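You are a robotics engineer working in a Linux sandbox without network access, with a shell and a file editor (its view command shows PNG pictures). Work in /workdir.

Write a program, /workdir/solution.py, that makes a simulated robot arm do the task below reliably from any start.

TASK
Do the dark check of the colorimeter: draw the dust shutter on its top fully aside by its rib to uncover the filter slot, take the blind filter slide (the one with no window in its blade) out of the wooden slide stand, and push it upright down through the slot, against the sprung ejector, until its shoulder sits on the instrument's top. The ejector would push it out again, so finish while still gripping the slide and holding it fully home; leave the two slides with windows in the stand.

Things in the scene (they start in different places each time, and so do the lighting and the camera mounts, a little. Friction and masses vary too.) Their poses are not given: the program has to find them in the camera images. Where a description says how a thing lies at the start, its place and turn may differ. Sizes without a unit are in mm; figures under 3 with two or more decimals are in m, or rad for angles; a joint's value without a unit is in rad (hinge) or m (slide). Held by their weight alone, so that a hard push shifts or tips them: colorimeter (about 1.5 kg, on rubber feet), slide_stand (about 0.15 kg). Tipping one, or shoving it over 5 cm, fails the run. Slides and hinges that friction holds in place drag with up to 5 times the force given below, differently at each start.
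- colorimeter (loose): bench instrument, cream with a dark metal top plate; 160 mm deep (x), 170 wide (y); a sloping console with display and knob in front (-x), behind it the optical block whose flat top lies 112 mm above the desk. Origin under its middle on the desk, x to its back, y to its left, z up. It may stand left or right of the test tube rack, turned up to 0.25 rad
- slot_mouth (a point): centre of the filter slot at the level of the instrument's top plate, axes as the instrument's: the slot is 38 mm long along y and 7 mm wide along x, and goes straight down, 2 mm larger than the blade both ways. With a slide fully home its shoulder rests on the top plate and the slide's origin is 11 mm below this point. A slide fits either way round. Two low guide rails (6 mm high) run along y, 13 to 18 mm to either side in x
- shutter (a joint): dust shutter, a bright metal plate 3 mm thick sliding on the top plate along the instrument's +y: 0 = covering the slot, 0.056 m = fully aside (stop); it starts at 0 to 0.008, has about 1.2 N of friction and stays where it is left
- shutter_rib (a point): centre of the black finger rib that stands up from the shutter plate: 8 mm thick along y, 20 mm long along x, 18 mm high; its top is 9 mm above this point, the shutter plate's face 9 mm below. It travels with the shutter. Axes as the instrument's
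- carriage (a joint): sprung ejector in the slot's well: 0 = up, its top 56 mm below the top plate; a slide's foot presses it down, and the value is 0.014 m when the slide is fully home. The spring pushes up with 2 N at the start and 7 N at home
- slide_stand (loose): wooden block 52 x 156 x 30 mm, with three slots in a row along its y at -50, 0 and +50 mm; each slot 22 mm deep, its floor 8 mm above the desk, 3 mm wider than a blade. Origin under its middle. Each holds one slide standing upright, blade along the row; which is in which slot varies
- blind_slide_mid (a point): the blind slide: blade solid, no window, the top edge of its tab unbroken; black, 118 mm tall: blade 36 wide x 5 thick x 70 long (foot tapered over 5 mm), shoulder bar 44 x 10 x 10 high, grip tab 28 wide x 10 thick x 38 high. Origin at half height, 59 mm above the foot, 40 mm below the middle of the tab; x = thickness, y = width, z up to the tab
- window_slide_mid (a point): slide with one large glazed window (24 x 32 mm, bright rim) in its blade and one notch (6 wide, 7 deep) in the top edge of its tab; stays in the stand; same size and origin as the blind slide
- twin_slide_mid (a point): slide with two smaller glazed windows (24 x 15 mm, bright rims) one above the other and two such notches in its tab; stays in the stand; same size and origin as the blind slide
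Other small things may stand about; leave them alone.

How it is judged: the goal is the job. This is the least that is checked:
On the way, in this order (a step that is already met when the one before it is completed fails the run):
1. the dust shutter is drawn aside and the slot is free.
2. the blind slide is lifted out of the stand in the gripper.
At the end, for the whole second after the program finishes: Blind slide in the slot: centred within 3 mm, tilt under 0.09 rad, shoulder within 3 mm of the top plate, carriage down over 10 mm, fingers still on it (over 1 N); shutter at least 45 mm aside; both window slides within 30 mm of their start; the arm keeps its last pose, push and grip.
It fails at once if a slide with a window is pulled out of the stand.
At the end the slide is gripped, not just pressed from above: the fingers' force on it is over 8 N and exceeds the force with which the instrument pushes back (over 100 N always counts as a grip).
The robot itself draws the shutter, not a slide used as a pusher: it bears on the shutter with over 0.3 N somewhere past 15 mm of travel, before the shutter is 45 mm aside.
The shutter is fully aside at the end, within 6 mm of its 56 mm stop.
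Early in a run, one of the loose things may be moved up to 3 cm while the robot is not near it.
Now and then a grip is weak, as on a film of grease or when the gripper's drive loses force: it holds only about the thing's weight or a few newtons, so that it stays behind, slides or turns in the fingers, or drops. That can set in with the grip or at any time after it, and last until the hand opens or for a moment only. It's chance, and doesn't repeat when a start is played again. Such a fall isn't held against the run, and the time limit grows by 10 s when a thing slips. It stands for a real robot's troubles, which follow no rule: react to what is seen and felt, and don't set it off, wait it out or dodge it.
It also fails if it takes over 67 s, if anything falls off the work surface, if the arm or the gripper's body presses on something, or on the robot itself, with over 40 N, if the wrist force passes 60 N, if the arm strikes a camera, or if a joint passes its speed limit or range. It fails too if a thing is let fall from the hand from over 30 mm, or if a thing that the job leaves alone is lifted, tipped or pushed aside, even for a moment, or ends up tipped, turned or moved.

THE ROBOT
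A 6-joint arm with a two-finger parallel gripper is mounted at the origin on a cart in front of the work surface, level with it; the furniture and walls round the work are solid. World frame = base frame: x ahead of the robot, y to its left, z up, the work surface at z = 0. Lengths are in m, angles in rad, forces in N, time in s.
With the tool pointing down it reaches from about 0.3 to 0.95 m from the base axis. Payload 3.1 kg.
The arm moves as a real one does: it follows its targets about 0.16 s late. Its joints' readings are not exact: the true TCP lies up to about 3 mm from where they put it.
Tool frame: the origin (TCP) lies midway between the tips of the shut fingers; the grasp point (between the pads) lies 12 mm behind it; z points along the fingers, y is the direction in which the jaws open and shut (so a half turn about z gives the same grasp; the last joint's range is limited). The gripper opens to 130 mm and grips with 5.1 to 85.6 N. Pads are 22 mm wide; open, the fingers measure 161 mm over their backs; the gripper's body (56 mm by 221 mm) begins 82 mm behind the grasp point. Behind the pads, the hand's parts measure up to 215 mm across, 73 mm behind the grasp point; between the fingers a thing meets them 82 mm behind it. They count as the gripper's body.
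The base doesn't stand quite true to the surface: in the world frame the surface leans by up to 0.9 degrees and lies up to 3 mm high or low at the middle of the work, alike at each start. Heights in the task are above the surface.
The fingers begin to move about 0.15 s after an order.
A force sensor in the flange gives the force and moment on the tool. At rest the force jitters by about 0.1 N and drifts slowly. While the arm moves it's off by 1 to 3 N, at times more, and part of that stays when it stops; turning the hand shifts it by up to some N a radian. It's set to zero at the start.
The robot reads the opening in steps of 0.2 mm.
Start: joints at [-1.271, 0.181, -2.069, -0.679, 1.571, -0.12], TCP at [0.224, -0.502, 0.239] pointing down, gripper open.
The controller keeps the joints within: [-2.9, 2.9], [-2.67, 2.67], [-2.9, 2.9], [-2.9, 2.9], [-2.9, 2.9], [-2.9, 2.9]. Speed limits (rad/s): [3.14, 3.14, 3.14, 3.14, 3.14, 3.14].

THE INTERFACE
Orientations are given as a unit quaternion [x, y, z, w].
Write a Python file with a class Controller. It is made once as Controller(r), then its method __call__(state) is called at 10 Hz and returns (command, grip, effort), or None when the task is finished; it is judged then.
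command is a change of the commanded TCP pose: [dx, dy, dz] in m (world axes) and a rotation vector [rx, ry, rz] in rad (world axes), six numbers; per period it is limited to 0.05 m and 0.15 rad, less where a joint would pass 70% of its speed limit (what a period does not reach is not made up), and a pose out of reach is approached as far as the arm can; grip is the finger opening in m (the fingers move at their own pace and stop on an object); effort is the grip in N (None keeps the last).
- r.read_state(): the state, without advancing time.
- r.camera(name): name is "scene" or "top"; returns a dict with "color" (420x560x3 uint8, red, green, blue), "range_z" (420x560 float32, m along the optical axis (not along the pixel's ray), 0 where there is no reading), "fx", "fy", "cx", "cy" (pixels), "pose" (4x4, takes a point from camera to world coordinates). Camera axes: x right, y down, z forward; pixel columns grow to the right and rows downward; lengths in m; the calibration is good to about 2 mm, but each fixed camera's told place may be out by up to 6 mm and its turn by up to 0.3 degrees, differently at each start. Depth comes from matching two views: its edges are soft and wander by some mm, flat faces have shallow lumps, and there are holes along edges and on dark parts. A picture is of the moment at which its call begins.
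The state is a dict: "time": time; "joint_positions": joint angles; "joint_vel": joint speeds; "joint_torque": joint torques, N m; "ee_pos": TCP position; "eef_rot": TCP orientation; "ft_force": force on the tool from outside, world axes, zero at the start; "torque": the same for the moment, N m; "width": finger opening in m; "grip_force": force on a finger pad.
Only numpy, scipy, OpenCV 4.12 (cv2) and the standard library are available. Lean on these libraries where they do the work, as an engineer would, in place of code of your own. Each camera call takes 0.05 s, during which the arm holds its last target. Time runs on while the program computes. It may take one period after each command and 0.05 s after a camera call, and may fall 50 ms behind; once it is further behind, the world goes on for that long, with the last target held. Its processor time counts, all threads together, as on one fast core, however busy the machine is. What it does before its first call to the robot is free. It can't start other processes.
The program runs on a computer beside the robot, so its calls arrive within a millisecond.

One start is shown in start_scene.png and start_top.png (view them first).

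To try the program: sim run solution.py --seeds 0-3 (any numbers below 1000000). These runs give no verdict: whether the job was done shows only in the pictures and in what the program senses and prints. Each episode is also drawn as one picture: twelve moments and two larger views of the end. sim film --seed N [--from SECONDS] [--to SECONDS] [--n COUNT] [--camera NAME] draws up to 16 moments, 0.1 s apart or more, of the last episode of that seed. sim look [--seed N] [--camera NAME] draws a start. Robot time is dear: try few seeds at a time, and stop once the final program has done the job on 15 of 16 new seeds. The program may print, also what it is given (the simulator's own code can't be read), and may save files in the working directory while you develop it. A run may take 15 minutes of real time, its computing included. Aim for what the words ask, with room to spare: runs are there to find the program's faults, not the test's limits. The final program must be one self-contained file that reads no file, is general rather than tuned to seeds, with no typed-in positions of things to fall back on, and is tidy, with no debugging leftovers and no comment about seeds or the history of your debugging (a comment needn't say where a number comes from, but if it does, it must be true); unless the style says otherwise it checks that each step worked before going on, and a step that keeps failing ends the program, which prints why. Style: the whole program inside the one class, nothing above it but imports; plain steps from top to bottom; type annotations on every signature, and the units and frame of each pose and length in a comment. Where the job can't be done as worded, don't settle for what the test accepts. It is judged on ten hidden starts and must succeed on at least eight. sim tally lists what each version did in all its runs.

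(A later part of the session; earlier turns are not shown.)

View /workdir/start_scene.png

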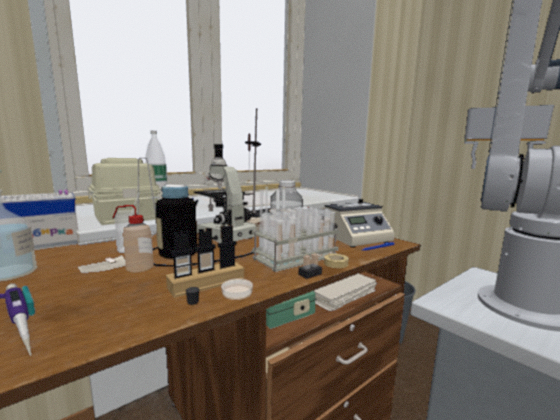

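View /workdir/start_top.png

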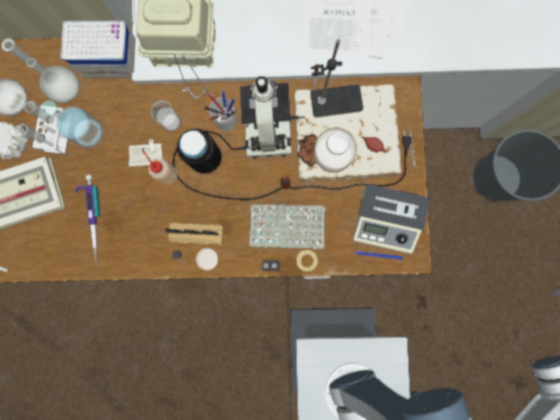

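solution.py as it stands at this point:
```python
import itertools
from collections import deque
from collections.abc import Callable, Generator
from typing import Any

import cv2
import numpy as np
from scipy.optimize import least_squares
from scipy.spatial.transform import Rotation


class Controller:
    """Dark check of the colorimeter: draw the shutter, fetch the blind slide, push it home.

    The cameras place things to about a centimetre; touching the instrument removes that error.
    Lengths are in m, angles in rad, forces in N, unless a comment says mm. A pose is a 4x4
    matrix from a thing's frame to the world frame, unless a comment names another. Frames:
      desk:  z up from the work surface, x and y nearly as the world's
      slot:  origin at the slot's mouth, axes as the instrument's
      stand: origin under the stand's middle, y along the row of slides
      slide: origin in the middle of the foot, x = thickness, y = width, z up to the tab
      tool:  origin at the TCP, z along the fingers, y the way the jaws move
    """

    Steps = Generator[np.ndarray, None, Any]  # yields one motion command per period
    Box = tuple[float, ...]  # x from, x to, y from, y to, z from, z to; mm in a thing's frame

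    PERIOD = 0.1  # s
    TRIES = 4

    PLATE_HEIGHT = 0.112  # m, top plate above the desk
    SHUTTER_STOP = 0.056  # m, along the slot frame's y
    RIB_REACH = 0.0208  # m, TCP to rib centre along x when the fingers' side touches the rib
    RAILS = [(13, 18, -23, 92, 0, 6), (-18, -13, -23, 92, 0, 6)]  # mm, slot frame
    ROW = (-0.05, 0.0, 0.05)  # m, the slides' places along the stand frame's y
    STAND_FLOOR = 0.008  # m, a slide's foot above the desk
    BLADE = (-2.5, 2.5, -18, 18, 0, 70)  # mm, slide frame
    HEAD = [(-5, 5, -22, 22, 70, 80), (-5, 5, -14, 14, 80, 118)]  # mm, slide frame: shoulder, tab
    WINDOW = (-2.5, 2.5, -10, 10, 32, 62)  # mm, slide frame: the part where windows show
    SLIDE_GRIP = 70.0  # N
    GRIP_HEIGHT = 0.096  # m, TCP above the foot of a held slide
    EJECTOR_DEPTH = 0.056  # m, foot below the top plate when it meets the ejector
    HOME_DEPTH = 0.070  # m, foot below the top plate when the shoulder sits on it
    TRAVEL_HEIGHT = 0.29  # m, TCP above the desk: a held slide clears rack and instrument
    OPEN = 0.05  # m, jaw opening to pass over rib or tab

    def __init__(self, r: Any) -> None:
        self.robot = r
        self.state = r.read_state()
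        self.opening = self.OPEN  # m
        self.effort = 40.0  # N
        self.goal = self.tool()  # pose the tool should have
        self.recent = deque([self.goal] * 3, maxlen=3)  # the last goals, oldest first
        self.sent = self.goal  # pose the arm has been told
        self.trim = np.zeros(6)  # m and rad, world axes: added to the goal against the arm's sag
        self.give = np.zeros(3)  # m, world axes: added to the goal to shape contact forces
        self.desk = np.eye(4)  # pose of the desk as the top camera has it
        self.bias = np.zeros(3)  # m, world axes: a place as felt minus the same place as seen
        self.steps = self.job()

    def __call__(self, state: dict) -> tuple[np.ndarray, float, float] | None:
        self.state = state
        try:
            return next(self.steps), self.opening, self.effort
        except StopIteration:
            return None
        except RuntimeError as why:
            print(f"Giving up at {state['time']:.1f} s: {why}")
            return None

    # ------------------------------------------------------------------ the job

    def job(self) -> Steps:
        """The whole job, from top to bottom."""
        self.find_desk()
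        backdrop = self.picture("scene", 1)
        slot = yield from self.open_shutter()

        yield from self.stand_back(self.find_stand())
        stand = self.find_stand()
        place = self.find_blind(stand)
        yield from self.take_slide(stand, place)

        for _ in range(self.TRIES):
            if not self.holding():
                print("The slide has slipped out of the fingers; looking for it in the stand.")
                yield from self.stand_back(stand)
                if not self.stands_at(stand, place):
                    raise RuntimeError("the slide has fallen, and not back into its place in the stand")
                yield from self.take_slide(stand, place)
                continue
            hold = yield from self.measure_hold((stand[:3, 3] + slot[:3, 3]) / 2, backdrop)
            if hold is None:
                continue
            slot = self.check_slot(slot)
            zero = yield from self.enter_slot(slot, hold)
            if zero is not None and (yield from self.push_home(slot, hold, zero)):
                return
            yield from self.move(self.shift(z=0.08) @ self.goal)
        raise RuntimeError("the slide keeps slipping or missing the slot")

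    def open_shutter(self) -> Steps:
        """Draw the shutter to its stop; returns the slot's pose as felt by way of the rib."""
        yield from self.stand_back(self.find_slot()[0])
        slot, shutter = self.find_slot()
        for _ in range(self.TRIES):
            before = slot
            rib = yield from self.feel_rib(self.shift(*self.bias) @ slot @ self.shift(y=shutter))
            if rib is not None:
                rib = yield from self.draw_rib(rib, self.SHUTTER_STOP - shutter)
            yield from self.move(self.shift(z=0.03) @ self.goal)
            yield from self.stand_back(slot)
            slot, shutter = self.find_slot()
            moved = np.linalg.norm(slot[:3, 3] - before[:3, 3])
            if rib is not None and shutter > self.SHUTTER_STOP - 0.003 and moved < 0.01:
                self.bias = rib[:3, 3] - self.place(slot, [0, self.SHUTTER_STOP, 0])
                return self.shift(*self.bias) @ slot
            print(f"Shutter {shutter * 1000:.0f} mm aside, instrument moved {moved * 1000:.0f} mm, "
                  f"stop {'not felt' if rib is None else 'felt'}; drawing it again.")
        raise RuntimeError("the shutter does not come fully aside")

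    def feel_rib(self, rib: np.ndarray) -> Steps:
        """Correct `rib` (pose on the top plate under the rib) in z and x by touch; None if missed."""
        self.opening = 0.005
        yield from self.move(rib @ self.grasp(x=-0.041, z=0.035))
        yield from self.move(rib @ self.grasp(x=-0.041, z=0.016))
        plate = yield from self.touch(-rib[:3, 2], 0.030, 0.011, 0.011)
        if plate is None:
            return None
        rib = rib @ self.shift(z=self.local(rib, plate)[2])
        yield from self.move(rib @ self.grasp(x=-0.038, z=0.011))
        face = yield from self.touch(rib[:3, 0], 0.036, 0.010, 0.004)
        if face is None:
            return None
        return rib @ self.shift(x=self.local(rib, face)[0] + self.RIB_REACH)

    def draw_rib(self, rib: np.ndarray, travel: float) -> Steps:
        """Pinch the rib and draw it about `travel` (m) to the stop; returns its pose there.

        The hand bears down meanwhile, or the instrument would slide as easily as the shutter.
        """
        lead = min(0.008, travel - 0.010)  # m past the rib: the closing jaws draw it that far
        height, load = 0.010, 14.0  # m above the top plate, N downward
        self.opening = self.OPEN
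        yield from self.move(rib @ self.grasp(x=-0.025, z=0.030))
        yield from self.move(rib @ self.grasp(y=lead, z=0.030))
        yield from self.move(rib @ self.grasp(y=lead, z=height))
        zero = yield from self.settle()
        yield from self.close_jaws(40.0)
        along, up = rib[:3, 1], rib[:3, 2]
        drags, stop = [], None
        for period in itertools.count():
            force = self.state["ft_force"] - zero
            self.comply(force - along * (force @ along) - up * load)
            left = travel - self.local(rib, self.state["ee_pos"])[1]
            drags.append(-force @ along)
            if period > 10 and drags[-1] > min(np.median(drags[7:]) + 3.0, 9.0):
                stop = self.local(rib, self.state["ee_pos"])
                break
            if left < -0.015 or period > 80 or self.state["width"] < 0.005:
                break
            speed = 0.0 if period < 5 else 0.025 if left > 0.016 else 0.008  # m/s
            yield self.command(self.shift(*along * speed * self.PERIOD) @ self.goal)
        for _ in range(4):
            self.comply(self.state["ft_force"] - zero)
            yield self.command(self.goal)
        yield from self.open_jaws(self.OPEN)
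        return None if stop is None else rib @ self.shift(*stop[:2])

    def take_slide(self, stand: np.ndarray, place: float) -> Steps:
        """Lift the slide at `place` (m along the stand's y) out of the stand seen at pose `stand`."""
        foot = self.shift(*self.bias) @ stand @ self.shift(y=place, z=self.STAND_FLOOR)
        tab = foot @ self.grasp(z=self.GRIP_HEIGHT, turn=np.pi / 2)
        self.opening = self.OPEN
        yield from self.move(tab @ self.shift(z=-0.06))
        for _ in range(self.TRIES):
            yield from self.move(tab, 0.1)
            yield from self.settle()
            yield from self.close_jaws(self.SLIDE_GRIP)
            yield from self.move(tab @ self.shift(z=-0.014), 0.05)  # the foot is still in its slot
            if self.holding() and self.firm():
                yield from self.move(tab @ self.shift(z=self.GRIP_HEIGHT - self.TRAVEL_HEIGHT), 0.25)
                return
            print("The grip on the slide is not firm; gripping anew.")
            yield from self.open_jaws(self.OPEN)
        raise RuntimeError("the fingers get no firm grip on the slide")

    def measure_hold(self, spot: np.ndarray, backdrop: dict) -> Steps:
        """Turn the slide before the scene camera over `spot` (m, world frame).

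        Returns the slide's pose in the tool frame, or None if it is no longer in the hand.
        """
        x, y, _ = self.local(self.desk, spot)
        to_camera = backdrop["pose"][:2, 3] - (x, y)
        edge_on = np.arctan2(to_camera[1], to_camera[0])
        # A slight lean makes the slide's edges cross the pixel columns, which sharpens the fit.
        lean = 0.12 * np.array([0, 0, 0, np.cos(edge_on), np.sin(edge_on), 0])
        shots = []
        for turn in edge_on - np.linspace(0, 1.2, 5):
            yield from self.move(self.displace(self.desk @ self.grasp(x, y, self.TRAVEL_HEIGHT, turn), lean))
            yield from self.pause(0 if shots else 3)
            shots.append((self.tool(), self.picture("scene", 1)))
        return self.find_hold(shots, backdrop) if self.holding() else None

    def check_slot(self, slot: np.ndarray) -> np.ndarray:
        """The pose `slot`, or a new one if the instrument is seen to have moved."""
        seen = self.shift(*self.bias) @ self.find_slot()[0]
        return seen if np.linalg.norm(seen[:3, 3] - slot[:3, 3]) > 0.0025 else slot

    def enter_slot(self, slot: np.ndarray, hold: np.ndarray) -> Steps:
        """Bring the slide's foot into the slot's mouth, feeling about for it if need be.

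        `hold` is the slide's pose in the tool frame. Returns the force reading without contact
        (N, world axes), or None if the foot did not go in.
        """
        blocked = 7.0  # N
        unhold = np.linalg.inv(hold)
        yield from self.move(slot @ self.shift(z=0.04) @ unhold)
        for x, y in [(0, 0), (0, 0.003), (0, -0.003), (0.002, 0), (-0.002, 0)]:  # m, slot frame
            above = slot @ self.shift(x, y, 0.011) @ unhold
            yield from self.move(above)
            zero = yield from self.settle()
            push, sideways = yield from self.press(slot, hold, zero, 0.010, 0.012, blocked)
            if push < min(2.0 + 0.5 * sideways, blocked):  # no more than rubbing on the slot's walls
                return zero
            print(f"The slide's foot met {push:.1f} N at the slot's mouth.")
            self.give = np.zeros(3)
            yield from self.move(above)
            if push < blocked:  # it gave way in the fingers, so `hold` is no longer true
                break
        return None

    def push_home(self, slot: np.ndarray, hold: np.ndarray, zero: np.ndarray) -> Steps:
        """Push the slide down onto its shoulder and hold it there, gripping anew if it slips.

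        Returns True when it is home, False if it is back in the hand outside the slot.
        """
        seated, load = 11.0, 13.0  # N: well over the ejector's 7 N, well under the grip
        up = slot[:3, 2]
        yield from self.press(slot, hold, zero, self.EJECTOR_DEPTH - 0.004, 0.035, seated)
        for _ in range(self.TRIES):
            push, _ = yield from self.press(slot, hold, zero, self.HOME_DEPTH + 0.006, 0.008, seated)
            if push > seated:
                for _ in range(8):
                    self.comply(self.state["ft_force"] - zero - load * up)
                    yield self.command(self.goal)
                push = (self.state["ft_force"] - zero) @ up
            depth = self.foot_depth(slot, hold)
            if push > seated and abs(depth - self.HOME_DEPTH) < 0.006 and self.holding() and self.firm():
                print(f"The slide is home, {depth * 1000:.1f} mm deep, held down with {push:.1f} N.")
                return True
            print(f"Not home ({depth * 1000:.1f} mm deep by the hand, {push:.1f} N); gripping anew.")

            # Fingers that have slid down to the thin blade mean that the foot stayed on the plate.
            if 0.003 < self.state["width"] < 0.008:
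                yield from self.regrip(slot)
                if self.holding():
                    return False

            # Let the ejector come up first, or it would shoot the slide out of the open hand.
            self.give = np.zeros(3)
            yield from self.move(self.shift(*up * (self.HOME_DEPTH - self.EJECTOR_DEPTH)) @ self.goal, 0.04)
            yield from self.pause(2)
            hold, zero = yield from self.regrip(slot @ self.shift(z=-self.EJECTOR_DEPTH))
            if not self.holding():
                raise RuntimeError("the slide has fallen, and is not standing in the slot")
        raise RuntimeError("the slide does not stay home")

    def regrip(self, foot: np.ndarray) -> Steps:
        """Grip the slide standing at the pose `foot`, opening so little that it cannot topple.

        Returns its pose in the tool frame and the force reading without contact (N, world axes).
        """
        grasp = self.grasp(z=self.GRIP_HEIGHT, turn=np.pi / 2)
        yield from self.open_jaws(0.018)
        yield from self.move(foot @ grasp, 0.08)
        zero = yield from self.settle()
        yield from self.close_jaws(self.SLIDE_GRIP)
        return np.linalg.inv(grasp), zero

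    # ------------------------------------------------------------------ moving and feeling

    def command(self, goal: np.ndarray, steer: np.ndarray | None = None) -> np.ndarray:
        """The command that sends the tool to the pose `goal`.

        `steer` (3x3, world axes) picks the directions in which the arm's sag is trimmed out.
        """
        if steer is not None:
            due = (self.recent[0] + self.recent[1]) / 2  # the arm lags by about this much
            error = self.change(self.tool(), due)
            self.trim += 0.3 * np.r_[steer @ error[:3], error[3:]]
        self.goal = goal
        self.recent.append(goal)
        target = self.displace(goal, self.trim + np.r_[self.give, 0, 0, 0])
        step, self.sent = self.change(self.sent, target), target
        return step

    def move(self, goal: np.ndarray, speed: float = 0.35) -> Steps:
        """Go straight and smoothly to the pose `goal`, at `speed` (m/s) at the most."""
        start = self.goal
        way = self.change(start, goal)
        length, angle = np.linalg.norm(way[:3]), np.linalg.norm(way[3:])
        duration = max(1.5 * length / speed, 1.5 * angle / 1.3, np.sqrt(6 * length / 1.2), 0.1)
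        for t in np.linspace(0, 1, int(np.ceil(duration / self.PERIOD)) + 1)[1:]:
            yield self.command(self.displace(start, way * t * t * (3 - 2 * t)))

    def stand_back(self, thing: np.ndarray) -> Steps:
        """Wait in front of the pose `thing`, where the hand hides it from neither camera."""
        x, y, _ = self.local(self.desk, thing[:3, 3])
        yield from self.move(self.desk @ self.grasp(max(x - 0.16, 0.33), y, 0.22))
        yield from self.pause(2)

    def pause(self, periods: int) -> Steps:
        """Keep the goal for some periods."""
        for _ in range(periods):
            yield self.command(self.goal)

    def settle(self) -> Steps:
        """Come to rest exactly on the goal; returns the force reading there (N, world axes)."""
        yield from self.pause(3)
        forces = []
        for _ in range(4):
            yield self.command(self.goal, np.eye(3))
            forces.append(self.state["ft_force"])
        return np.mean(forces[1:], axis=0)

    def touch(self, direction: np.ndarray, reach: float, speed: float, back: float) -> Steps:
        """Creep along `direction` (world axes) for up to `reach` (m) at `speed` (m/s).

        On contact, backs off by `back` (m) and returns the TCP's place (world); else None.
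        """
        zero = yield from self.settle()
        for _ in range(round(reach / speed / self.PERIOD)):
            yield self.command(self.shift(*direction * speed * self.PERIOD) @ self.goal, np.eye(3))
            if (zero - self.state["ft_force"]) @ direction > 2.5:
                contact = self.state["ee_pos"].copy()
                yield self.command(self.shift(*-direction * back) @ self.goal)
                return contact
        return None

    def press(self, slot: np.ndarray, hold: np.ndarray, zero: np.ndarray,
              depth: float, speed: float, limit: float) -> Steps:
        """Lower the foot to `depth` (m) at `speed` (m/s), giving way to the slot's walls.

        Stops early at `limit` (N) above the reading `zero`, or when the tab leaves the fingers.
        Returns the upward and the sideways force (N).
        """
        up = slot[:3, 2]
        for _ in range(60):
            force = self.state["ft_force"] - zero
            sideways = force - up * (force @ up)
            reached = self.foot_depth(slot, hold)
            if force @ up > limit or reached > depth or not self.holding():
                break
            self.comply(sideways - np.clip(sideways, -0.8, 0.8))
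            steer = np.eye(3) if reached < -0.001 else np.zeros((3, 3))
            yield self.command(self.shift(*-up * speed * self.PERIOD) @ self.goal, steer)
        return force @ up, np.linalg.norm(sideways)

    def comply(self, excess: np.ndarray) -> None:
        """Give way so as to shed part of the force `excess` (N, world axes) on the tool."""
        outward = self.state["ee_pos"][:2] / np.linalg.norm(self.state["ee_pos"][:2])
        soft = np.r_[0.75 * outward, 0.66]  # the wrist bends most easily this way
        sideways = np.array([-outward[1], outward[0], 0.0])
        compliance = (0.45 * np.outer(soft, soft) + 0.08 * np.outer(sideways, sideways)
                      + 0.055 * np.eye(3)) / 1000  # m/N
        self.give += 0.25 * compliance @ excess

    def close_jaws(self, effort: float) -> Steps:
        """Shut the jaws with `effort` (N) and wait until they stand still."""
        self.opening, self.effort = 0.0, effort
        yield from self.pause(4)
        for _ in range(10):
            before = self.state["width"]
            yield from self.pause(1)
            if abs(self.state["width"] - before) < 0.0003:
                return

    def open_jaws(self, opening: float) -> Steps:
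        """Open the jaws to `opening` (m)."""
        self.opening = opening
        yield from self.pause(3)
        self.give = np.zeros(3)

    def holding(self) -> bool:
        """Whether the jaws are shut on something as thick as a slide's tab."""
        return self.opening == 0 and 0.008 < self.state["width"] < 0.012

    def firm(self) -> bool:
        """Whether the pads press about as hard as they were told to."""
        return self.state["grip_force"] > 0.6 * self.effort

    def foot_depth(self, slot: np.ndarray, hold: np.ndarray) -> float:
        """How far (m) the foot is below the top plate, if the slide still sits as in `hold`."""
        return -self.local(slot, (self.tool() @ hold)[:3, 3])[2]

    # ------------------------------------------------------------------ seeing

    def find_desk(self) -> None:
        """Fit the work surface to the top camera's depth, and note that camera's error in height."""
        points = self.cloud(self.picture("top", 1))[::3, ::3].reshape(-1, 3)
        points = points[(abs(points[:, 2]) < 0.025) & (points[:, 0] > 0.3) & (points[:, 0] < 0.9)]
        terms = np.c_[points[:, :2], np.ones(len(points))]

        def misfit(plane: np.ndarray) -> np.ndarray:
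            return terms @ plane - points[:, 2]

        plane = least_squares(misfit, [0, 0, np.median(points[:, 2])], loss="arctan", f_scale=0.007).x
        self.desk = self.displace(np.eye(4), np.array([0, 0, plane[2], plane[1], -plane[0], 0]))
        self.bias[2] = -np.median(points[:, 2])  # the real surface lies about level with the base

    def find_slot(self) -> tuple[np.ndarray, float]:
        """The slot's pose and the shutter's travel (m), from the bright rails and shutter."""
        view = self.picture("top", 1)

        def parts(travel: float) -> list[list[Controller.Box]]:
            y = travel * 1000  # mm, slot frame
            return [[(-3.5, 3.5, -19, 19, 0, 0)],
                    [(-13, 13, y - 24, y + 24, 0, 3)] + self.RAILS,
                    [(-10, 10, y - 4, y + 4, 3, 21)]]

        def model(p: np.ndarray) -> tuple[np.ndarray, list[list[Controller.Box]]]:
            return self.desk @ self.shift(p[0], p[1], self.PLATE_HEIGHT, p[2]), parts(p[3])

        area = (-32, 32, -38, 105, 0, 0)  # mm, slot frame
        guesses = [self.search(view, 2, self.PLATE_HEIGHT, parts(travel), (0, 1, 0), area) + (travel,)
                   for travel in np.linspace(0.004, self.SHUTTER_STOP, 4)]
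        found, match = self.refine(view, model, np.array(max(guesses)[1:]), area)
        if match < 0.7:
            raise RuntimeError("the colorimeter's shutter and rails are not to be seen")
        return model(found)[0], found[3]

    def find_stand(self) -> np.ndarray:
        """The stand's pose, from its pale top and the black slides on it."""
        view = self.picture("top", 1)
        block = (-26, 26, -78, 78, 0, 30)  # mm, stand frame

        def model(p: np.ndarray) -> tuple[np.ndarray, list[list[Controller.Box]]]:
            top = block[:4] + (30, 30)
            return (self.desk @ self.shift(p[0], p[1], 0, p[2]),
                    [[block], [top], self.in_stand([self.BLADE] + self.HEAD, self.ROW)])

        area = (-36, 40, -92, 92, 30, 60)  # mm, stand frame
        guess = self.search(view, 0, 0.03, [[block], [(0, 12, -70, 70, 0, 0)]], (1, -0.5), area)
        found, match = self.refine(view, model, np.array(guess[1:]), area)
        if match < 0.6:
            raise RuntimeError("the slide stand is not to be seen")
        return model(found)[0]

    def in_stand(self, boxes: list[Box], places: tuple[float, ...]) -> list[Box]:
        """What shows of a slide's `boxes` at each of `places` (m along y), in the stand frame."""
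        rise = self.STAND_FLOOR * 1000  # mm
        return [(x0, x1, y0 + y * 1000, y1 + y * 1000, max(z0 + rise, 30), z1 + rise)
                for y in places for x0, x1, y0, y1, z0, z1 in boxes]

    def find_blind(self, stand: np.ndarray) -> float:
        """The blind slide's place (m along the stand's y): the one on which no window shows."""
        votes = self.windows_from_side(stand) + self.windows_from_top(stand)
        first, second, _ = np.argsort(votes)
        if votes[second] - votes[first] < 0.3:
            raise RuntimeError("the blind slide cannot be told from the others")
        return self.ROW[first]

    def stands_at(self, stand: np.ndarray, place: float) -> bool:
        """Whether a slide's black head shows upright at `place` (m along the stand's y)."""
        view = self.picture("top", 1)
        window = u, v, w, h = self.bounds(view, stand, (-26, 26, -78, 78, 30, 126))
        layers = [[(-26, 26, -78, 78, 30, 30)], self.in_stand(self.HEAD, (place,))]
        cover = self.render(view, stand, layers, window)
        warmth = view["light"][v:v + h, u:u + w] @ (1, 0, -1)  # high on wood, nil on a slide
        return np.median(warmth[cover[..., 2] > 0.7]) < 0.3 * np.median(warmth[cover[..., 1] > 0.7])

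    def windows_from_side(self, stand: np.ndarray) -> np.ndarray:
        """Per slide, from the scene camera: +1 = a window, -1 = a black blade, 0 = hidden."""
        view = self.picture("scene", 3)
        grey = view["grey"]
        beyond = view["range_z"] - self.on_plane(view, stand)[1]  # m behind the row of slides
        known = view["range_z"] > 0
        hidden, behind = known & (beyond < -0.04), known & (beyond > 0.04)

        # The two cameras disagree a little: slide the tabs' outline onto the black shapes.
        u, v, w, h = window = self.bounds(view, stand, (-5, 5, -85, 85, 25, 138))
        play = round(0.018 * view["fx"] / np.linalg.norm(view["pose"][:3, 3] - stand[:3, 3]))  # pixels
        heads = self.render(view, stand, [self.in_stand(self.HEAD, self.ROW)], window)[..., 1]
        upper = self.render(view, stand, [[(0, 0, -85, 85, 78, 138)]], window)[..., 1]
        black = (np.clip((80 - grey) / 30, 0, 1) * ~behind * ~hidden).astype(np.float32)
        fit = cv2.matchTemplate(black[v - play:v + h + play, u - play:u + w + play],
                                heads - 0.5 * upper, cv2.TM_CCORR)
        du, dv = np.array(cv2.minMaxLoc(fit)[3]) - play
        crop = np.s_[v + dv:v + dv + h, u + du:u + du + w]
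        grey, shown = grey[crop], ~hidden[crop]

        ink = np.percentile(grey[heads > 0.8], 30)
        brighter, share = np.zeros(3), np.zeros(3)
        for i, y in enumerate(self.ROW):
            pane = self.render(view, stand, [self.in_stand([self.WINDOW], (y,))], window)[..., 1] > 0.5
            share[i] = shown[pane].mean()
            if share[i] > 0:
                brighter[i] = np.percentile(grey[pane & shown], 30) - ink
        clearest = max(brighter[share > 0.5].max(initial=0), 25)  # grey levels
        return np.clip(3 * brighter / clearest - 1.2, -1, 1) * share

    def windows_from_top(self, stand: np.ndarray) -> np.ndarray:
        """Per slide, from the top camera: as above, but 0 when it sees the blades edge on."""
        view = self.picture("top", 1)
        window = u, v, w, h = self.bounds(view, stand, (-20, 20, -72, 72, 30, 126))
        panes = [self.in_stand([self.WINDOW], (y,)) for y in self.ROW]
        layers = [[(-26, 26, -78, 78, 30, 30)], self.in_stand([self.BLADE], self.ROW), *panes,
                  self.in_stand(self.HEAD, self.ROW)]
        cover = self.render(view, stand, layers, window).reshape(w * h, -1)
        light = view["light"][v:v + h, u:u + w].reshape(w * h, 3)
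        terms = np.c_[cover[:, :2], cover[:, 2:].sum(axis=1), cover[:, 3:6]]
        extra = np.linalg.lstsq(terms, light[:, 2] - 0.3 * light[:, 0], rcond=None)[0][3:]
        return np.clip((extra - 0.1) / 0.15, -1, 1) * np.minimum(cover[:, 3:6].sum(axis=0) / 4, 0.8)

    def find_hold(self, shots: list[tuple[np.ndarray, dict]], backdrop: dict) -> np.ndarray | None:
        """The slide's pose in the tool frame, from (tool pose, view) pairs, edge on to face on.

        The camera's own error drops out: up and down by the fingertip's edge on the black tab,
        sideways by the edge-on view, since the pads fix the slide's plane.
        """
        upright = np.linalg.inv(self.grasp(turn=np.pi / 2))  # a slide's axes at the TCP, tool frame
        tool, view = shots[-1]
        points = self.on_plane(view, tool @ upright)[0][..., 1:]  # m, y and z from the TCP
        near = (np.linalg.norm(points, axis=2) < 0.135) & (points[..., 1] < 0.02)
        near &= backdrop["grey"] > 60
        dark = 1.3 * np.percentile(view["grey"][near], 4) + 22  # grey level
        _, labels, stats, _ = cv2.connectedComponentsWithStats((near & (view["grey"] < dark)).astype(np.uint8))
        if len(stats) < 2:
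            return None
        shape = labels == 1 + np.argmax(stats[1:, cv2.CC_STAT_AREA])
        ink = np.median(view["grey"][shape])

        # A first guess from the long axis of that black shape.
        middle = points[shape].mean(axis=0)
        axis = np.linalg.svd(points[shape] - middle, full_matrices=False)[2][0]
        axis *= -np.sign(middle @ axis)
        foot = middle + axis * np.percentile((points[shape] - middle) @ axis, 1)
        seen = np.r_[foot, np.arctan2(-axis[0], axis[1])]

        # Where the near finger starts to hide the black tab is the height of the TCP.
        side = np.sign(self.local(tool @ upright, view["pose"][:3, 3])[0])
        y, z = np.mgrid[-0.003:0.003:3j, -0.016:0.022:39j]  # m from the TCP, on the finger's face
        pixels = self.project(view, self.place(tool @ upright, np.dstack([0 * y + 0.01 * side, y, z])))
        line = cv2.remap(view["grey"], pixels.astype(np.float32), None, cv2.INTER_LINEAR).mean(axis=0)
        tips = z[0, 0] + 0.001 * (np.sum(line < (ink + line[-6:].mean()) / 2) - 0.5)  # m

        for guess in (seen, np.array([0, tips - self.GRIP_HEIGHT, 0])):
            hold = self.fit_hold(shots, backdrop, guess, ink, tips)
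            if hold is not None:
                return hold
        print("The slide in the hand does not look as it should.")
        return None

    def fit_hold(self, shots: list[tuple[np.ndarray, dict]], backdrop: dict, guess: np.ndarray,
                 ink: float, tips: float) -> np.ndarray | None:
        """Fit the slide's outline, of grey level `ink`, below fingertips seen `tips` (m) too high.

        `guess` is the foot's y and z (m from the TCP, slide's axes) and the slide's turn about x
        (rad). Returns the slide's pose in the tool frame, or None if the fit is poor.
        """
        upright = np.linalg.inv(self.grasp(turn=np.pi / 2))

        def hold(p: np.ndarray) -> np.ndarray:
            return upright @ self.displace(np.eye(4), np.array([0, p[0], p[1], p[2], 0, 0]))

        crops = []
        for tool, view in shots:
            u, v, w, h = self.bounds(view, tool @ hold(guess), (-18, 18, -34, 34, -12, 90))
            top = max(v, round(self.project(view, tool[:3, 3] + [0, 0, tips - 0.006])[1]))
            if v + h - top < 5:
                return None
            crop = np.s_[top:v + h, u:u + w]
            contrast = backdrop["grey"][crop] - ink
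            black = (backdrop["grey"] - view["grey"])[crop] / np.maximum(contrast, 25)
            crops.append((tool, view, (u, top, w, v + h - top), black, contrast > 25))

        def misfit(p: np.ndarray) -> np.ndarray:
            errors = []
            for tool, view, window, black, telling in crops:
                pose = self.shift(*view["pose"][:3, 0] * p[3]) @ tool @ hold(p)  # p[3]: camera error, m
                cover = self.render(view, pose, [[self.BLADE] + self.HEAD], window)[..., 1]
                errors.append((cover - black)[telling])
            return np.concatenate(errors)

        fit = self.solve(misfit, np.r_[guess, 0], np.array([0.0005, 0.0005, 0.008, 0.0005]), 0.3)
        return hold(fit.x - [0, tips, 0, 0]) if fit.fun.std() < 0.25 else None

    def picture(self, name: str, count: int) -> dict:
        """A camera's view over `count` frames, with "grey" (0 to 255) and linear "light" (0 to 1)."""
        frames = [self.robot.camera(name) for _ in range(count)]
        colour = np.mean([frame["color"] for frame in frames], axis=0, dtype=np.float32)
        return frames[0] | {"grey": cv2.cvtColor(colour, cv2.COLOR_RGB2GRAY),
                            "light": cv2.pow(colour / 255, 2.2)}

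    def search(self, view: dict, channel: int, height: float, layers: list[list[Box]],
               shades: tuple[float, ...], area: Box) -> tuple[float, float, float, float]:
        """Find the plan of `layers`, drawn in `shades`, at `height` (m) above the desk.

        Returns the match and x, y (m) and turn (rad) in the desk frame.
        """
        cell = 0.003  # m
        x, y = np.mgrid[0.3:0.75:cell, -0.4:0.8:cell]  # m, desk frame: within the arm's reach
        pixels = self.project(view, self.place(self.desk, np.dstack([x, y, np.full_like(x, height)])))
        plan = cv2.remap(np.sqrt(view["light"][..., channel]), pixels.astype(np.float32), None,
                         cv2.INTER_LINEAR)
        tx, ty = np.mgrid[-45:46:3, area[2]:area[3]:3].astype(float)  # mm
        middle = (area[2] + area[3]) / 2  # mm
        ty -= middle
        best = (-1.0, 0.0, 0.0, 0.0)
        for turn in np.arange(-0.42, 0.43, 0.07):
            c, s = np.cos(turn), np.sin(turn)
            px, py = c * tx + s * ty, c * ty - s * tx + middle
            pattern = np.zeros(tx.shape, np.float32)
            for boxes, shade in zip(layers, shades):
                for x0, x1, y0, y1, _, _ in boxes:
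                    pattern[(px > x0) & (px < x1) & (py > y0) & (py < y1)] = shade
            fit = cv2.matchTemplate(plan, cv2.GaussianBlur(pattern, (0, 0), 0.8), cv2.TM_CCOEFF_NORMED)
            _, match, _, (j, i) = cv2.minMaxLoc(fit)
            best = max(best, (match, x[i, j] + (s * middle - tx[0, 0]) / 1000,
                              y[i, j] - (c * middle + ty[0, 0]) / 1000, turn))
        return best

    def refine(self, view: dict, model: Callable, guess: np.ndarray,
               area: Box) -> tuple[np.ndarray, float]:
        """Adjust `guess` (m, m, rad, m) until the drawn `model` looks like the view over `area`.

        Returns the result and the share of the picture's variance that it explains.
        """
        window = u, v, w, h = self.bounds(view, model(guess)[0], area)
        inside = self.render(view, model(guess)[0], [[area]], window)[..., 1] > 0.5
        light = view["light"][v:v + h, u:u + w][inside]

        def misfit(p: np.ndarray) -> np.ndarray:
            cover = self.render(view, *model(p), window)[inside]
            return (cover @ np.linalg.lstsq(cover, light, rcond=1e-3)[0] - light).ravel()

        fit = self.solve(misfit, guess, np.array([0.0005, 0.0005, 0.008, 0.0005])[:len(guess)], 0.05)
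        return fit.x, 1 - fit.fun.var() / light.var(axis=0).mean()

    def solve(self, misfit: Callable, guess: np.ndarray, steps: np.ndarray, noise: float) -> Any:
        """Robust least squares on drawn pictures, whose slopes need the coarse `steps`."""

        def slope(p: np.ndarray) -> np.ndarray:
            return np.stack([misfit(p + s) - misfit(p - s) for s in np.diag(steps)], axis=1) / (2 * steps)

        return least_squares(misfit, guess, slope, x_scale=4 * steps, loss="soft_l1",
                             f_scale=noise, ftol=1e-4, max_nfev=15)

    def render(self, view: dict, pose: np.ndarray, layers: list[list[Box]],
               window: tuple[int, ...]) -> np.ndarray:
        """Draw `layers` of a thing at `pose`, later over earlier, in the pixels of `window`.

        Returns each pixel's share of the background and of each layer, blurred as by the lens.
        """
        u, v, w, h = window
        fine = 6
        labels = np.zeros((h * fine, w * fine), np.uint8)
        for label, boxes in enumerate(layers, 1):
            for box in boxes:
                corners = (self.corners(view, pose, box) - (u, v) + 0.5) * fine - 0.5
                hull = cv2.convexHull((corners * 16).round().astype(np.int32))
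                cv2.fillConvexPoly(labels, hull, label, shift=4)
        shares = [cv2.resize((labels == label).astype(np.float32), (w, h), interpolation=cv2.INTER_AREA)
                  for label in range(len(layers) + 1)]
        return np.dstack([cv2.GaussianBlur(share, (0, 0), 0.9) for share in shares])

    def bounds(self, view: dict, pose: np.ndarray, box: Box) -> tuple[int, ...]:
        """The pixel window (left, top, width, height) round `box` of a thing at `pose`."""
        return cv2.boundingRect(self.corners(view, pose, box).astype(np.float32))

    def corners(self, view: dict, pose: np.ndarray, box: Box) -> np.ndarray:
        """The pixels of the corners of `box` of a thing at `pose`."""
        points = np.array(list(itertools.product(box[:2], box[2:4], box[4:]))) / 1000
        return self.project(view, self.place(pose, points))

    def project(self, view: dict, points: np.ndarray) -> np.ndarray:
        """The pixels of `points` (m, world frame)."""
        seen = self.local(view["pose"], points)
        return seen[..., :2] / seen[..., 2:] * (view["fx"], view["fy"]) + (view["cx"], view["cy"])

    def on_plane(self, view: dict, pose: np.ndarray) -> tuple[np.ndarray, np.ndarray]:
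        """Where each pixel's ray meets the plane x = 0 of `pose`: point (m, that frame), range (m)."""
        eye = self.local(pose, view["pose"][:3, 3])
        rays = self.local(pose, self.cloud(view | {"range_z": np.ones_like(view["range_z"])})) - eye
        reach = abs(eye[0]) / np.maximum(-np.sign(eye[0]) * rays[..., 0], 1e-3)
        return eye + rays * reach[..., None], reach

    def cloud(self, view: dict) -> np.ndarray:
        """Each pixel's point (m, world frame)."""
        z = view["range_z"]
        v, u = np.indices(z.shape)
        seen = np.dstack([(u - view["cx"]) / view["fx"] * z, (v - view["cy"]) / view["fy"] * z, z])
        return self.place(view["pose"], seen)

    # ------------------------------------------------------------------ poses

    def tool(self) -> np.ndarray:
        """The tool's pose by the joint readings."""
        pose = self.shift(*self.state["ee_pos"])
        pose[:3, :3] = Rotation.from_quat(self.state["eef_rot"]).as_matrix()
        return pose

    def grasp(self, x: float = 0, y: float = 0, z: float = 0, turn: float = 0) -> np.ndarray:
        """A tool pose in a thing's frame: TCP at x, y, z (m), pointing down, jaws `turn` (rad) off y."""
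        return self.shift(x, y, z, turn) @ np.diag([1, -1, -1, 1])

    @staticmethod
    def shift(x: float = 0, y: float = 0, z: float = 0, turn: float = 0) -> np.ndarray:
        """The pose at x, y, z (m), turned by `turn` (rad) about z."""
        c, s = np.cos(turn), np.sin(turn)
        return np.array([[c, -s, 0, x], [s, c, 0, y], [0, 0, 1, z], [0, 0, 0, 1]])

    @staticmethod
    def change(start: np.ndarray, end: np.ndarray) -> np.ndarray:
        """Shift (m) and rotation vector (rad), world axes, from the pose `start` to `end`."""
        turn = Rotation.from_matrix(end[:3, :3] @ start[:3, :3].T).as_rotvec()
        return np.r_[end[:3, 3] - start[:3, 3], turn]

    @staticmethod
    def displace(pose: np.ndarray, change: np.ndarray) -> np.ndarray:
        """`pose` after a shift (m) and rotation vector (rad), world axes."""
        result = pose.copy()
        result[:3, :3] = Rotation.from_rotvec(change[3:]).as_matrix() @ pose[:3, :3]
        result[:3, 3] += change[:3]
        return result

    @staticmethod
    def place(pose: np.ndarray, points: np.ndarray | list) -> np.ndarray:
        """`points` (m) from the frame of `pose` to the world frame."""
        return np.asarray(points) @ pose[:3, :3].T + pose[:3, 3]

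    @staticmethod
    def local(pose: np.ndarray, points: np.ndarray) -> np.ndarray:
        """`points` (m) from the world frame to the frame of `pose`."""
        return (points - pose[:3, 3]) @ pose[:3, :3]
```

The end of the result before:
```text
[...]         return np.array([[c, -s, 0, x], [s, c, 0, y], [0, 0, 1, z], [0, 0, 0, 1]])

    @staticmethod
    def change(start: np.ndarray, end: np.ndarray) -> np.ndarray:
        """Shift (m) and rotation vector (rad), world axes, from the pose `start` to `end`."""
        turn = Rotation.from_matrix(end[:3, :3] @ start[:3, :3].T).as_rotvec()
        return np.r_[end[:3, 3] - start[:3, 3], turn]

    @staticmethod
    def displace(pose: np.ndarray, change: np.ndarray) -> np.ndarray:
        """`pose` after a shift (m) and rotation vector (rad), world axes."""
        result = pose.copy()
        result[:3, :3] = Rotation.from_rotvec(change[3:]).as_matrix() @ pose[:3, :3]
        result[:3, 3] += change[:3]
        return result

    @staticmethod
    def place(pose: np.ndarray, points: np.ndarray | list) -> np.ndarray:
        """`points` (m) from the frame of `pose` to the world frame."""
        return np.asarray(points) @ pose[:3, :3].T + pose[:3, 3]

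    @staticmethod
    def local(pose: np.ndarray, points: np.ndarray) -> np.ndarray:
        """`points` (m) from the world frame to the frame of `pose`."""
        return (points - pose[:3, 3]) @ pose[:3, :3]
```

```bash
cd /workdir; python3 - <<'E'
s=open('solution.py').read()
def rep(a,b):
    global s
    assert s.count(a)==1,(s.count(a),a)
    s=s.replace(a,b)
rep("self.EJECTOR_DEPTH - 0.004, 0.035, seated)","self.EJECTOR_DEPTH - 0.004, 0.035, 4.5)")
rep("for _ in range(60):","for _ in range(100):")
rep('''            drags.append(-force @ along)
''','''            if left < -0.015 or period > 80 or not 0.006 < self.state["width"] < 0.010:
                break
            drags.append(-force @ along)
''')
rep('''            if left < -0.015 or period > 80 or self.state["width"] < 0.005:
                break
''','')
rep("Pinch the rib and draw it about `travel` (m) to the stop; returns its pose there.\n\n        The hand bears down meanwhile, or the instrument would slide as easily as the shutter.",
"Pinch the rib and draw it about `travel` (m) to the stop.\n\n        The hand bears down meanwhile, or the instrument would slide as easily as the shutter.\n        Returns the pose `rib` moved to where the stop was felt, or None if none was.")
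rep("Returns the slide's pose in the tool frame, or None if it is no longer in the hand.","Returns the slide's pose in the tool frame, or None if it is gone or cannot be made out.")
open('solution.py','w').write(s)
base=s+open('tail.py').read()
F={}
F['miss']='''
    def enter_slot(s,slot,hold): return (yield from super().enter_slot(slot@s.shift(y=.0055),hold))
'''
F['turn']='''
    def take_slide(s,stand,place):
        g=s.grasp
        s.grasp=lambda x=0,y=0,z=0,turn=0: s.shift(z=z+.006)@s.displace(np.eye(4),np.array([0,0,0,.25,0,0]))@g(turn=turn)
        mv=s.move
        def move(goal,speed=.35):
            if s.holding(): goal=s.shift(z=goal[2,3]-s.goal[2,3])@s.goal
            return (yield from mv(goal,speed))
        s.move=move
        yield from super().take_slide(stand,place)
        del s.grasp,s.move
'''
F['behind']='''
    n=0;m=0
    def draw_rib(s,rib,travel):
        r=yield from super().draw_rib(rib,travel);s.m+=1
        return None if s.m==1 else r
    def take_slide(s,stand,place):
        s.n+=1
        if s.n>1: return (yield from super().take_slide(stand,place))
        tab=s.shift(*s.bias)@stand@s.shift(y=place,z=.008)@s.grasp(z=.096,turn=np.pi/2)
        yield from s.move(tab@s.shift(z=-.06));yield from s.close_jaws(70)
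        yield from s.move(tab@s.shift(z=-.194))
'''
F['plate']='''
    n=0
    def enter_slot(s,slot,hold):
        s.n+=1
        if s.n>1: return (yield from super().enter_slot(slot,hold))
        u=np.linalg.inv(hold)
        yield from s.move(slot@s.shift(z=.04)@u);yield from s.move(slot@s.shift(y=-.006,z=.011)@u)
        yield from s.touch(-slot[:3,2],.02,.01,.001)
        yield from s.open_jaws(.0112);yield from s.move(slot@s.shift(y=-.006,z=-.058)@u,.05)
        z=yield from s.settle();yield from s.close_jaws(6);return z
'''
for k,v in F.items(): open(f'f_{k}.py','w').write(base+v)
E
for p in "miss 30" "turn 31" "behind 32" "plate 33"; do set -- $p; (sim run f_$1.py --seeds $2 > f_$1.log 2>&1); echo == $1; grep -v "side\|stand \[" f_$1.log | cut -c1-150; done
```

```text
== miss
seed 30: ran (44.38 s, 0.07 s of it while the program computed)
  peaks (forces smoothed over 0.04 s; joint_speed as a share of its limit): {'wrist_N': 24.81, 'joint_speed': 0.52}
  printed:
    0.0 slot [ 0.5274 -0.0985  0.1043] 0.041 1.2
    2.2 slot [ 0.5275 -0.0986  0.1043] 0.043 1.3
    18.5 slot [ 0.5276 -0.0986  0.1043] 0.047 56.7
    30.4 hold [  1.3 -93.4  14.7]
    30.4 slot [ 0.5276 -0.0985  0.1043] 0.046 56.7
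    The slide's foot met 10.1 N at the slot's mouth.
    The slide's foot met 7.5 N at the slot's mouth.
    The slide is home, 68.3 mm deep, held down with 23.4 N.
    /workdir/d/r_544837.pkl end 43.1
seed 30 drawn, picture: /workdir/pics/film_73_30.png
1 run
== turn
seed 31: ran (40.25 s, 0.15 s of it while the program computed)
  peaks (forces smoothed over 0.04 s; joint_speed as a share of its limit): {'wrist_N': 23.56, 'joint_speed': 0.39}
  printed:
    0.0 slot [0.5261 0.443  0.1142] -0.015 5.5
    4.5 slot [0.5261 0.443  0.1142] -0.015 5.4
    19.4 slot [0.5263 0.4429 0.1142] -0.011 56.4
    31.0 hold [ -27.9  -96.6 -222.3]
    31.0 slot [0.5263 0.4429 0.1142] -0.011 56.4
    The slide is home, 68.2 mm deep, held down with 15.8 N.
    /workdir/d/r_6349822.pkl end 39.0
seed 31 drawn, picture: /workdir/pics/film_74_31.png
1 run
== behind
seed 32: ran (58.8 s)
  peaks (forces smoothed over 0.04 s; joint_speed as a share of its limit): {'wrist_N': 23.17, 'joint_speed': 0.4}
  printed:
    0.0 slot [0.5284 0.4478 0.1199] -0.093 -0.3
    4.5 slot [0.5284 0.4476 0.1199] -0.091 -0.0
    18.9 slot [0.5283 0.4468 0.1199] -0.091 56.4
    31.8 slot [0.5284 0.4469 0.1199] -0.091 56.2
    The slide has slipped out of the fingers; looking for it in the stand.
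    49.4 hold [ -1.2 -96.2  30.4]
    49.4 slot [0.5284 0.4469 0.1199] -0.09 56.3
    The slide is home, 68.5 mm deep, held down with 22.3 N.
    /workdir/d/r_4806680.pkl end 57.5
seed 32 drawn, picture: /workdir/pics/film_75_32.png
1 run
== plate
seed 33: ran (43.14 s, 0.14 s of it while the program computed)
  peaks (forces smoothed over 0.04 s; joint_speed as a share of its limit): {'wrist_N': 20.95, 'joint_speed': 0.4}
  printed:
    0.0 slot [0.5044 0.4658 0.1102] -0.123 8.1
    4.5 slot [0.5044 0.4661 0.1102] -0.124 7.7
    19.9 slot [0.5043 0.4659 0.1102] -0.125 56.6
    32.0 hold [ -1.  -96.2  11.2]
    32.0 slot [0.5043 0.4659 0.1102] -0.125 56.6
    Not home (58.1 mm deep by the hand, -0.3 N); gripping anew.
    Giving up at 41.8 s: the slide has fallen, and is not standing in the slot
    /workdir/d/r_6509103.pkl end 41.8
seed 33 drawn, picture: /workdir/pics/film_76_33.png
1 run
```

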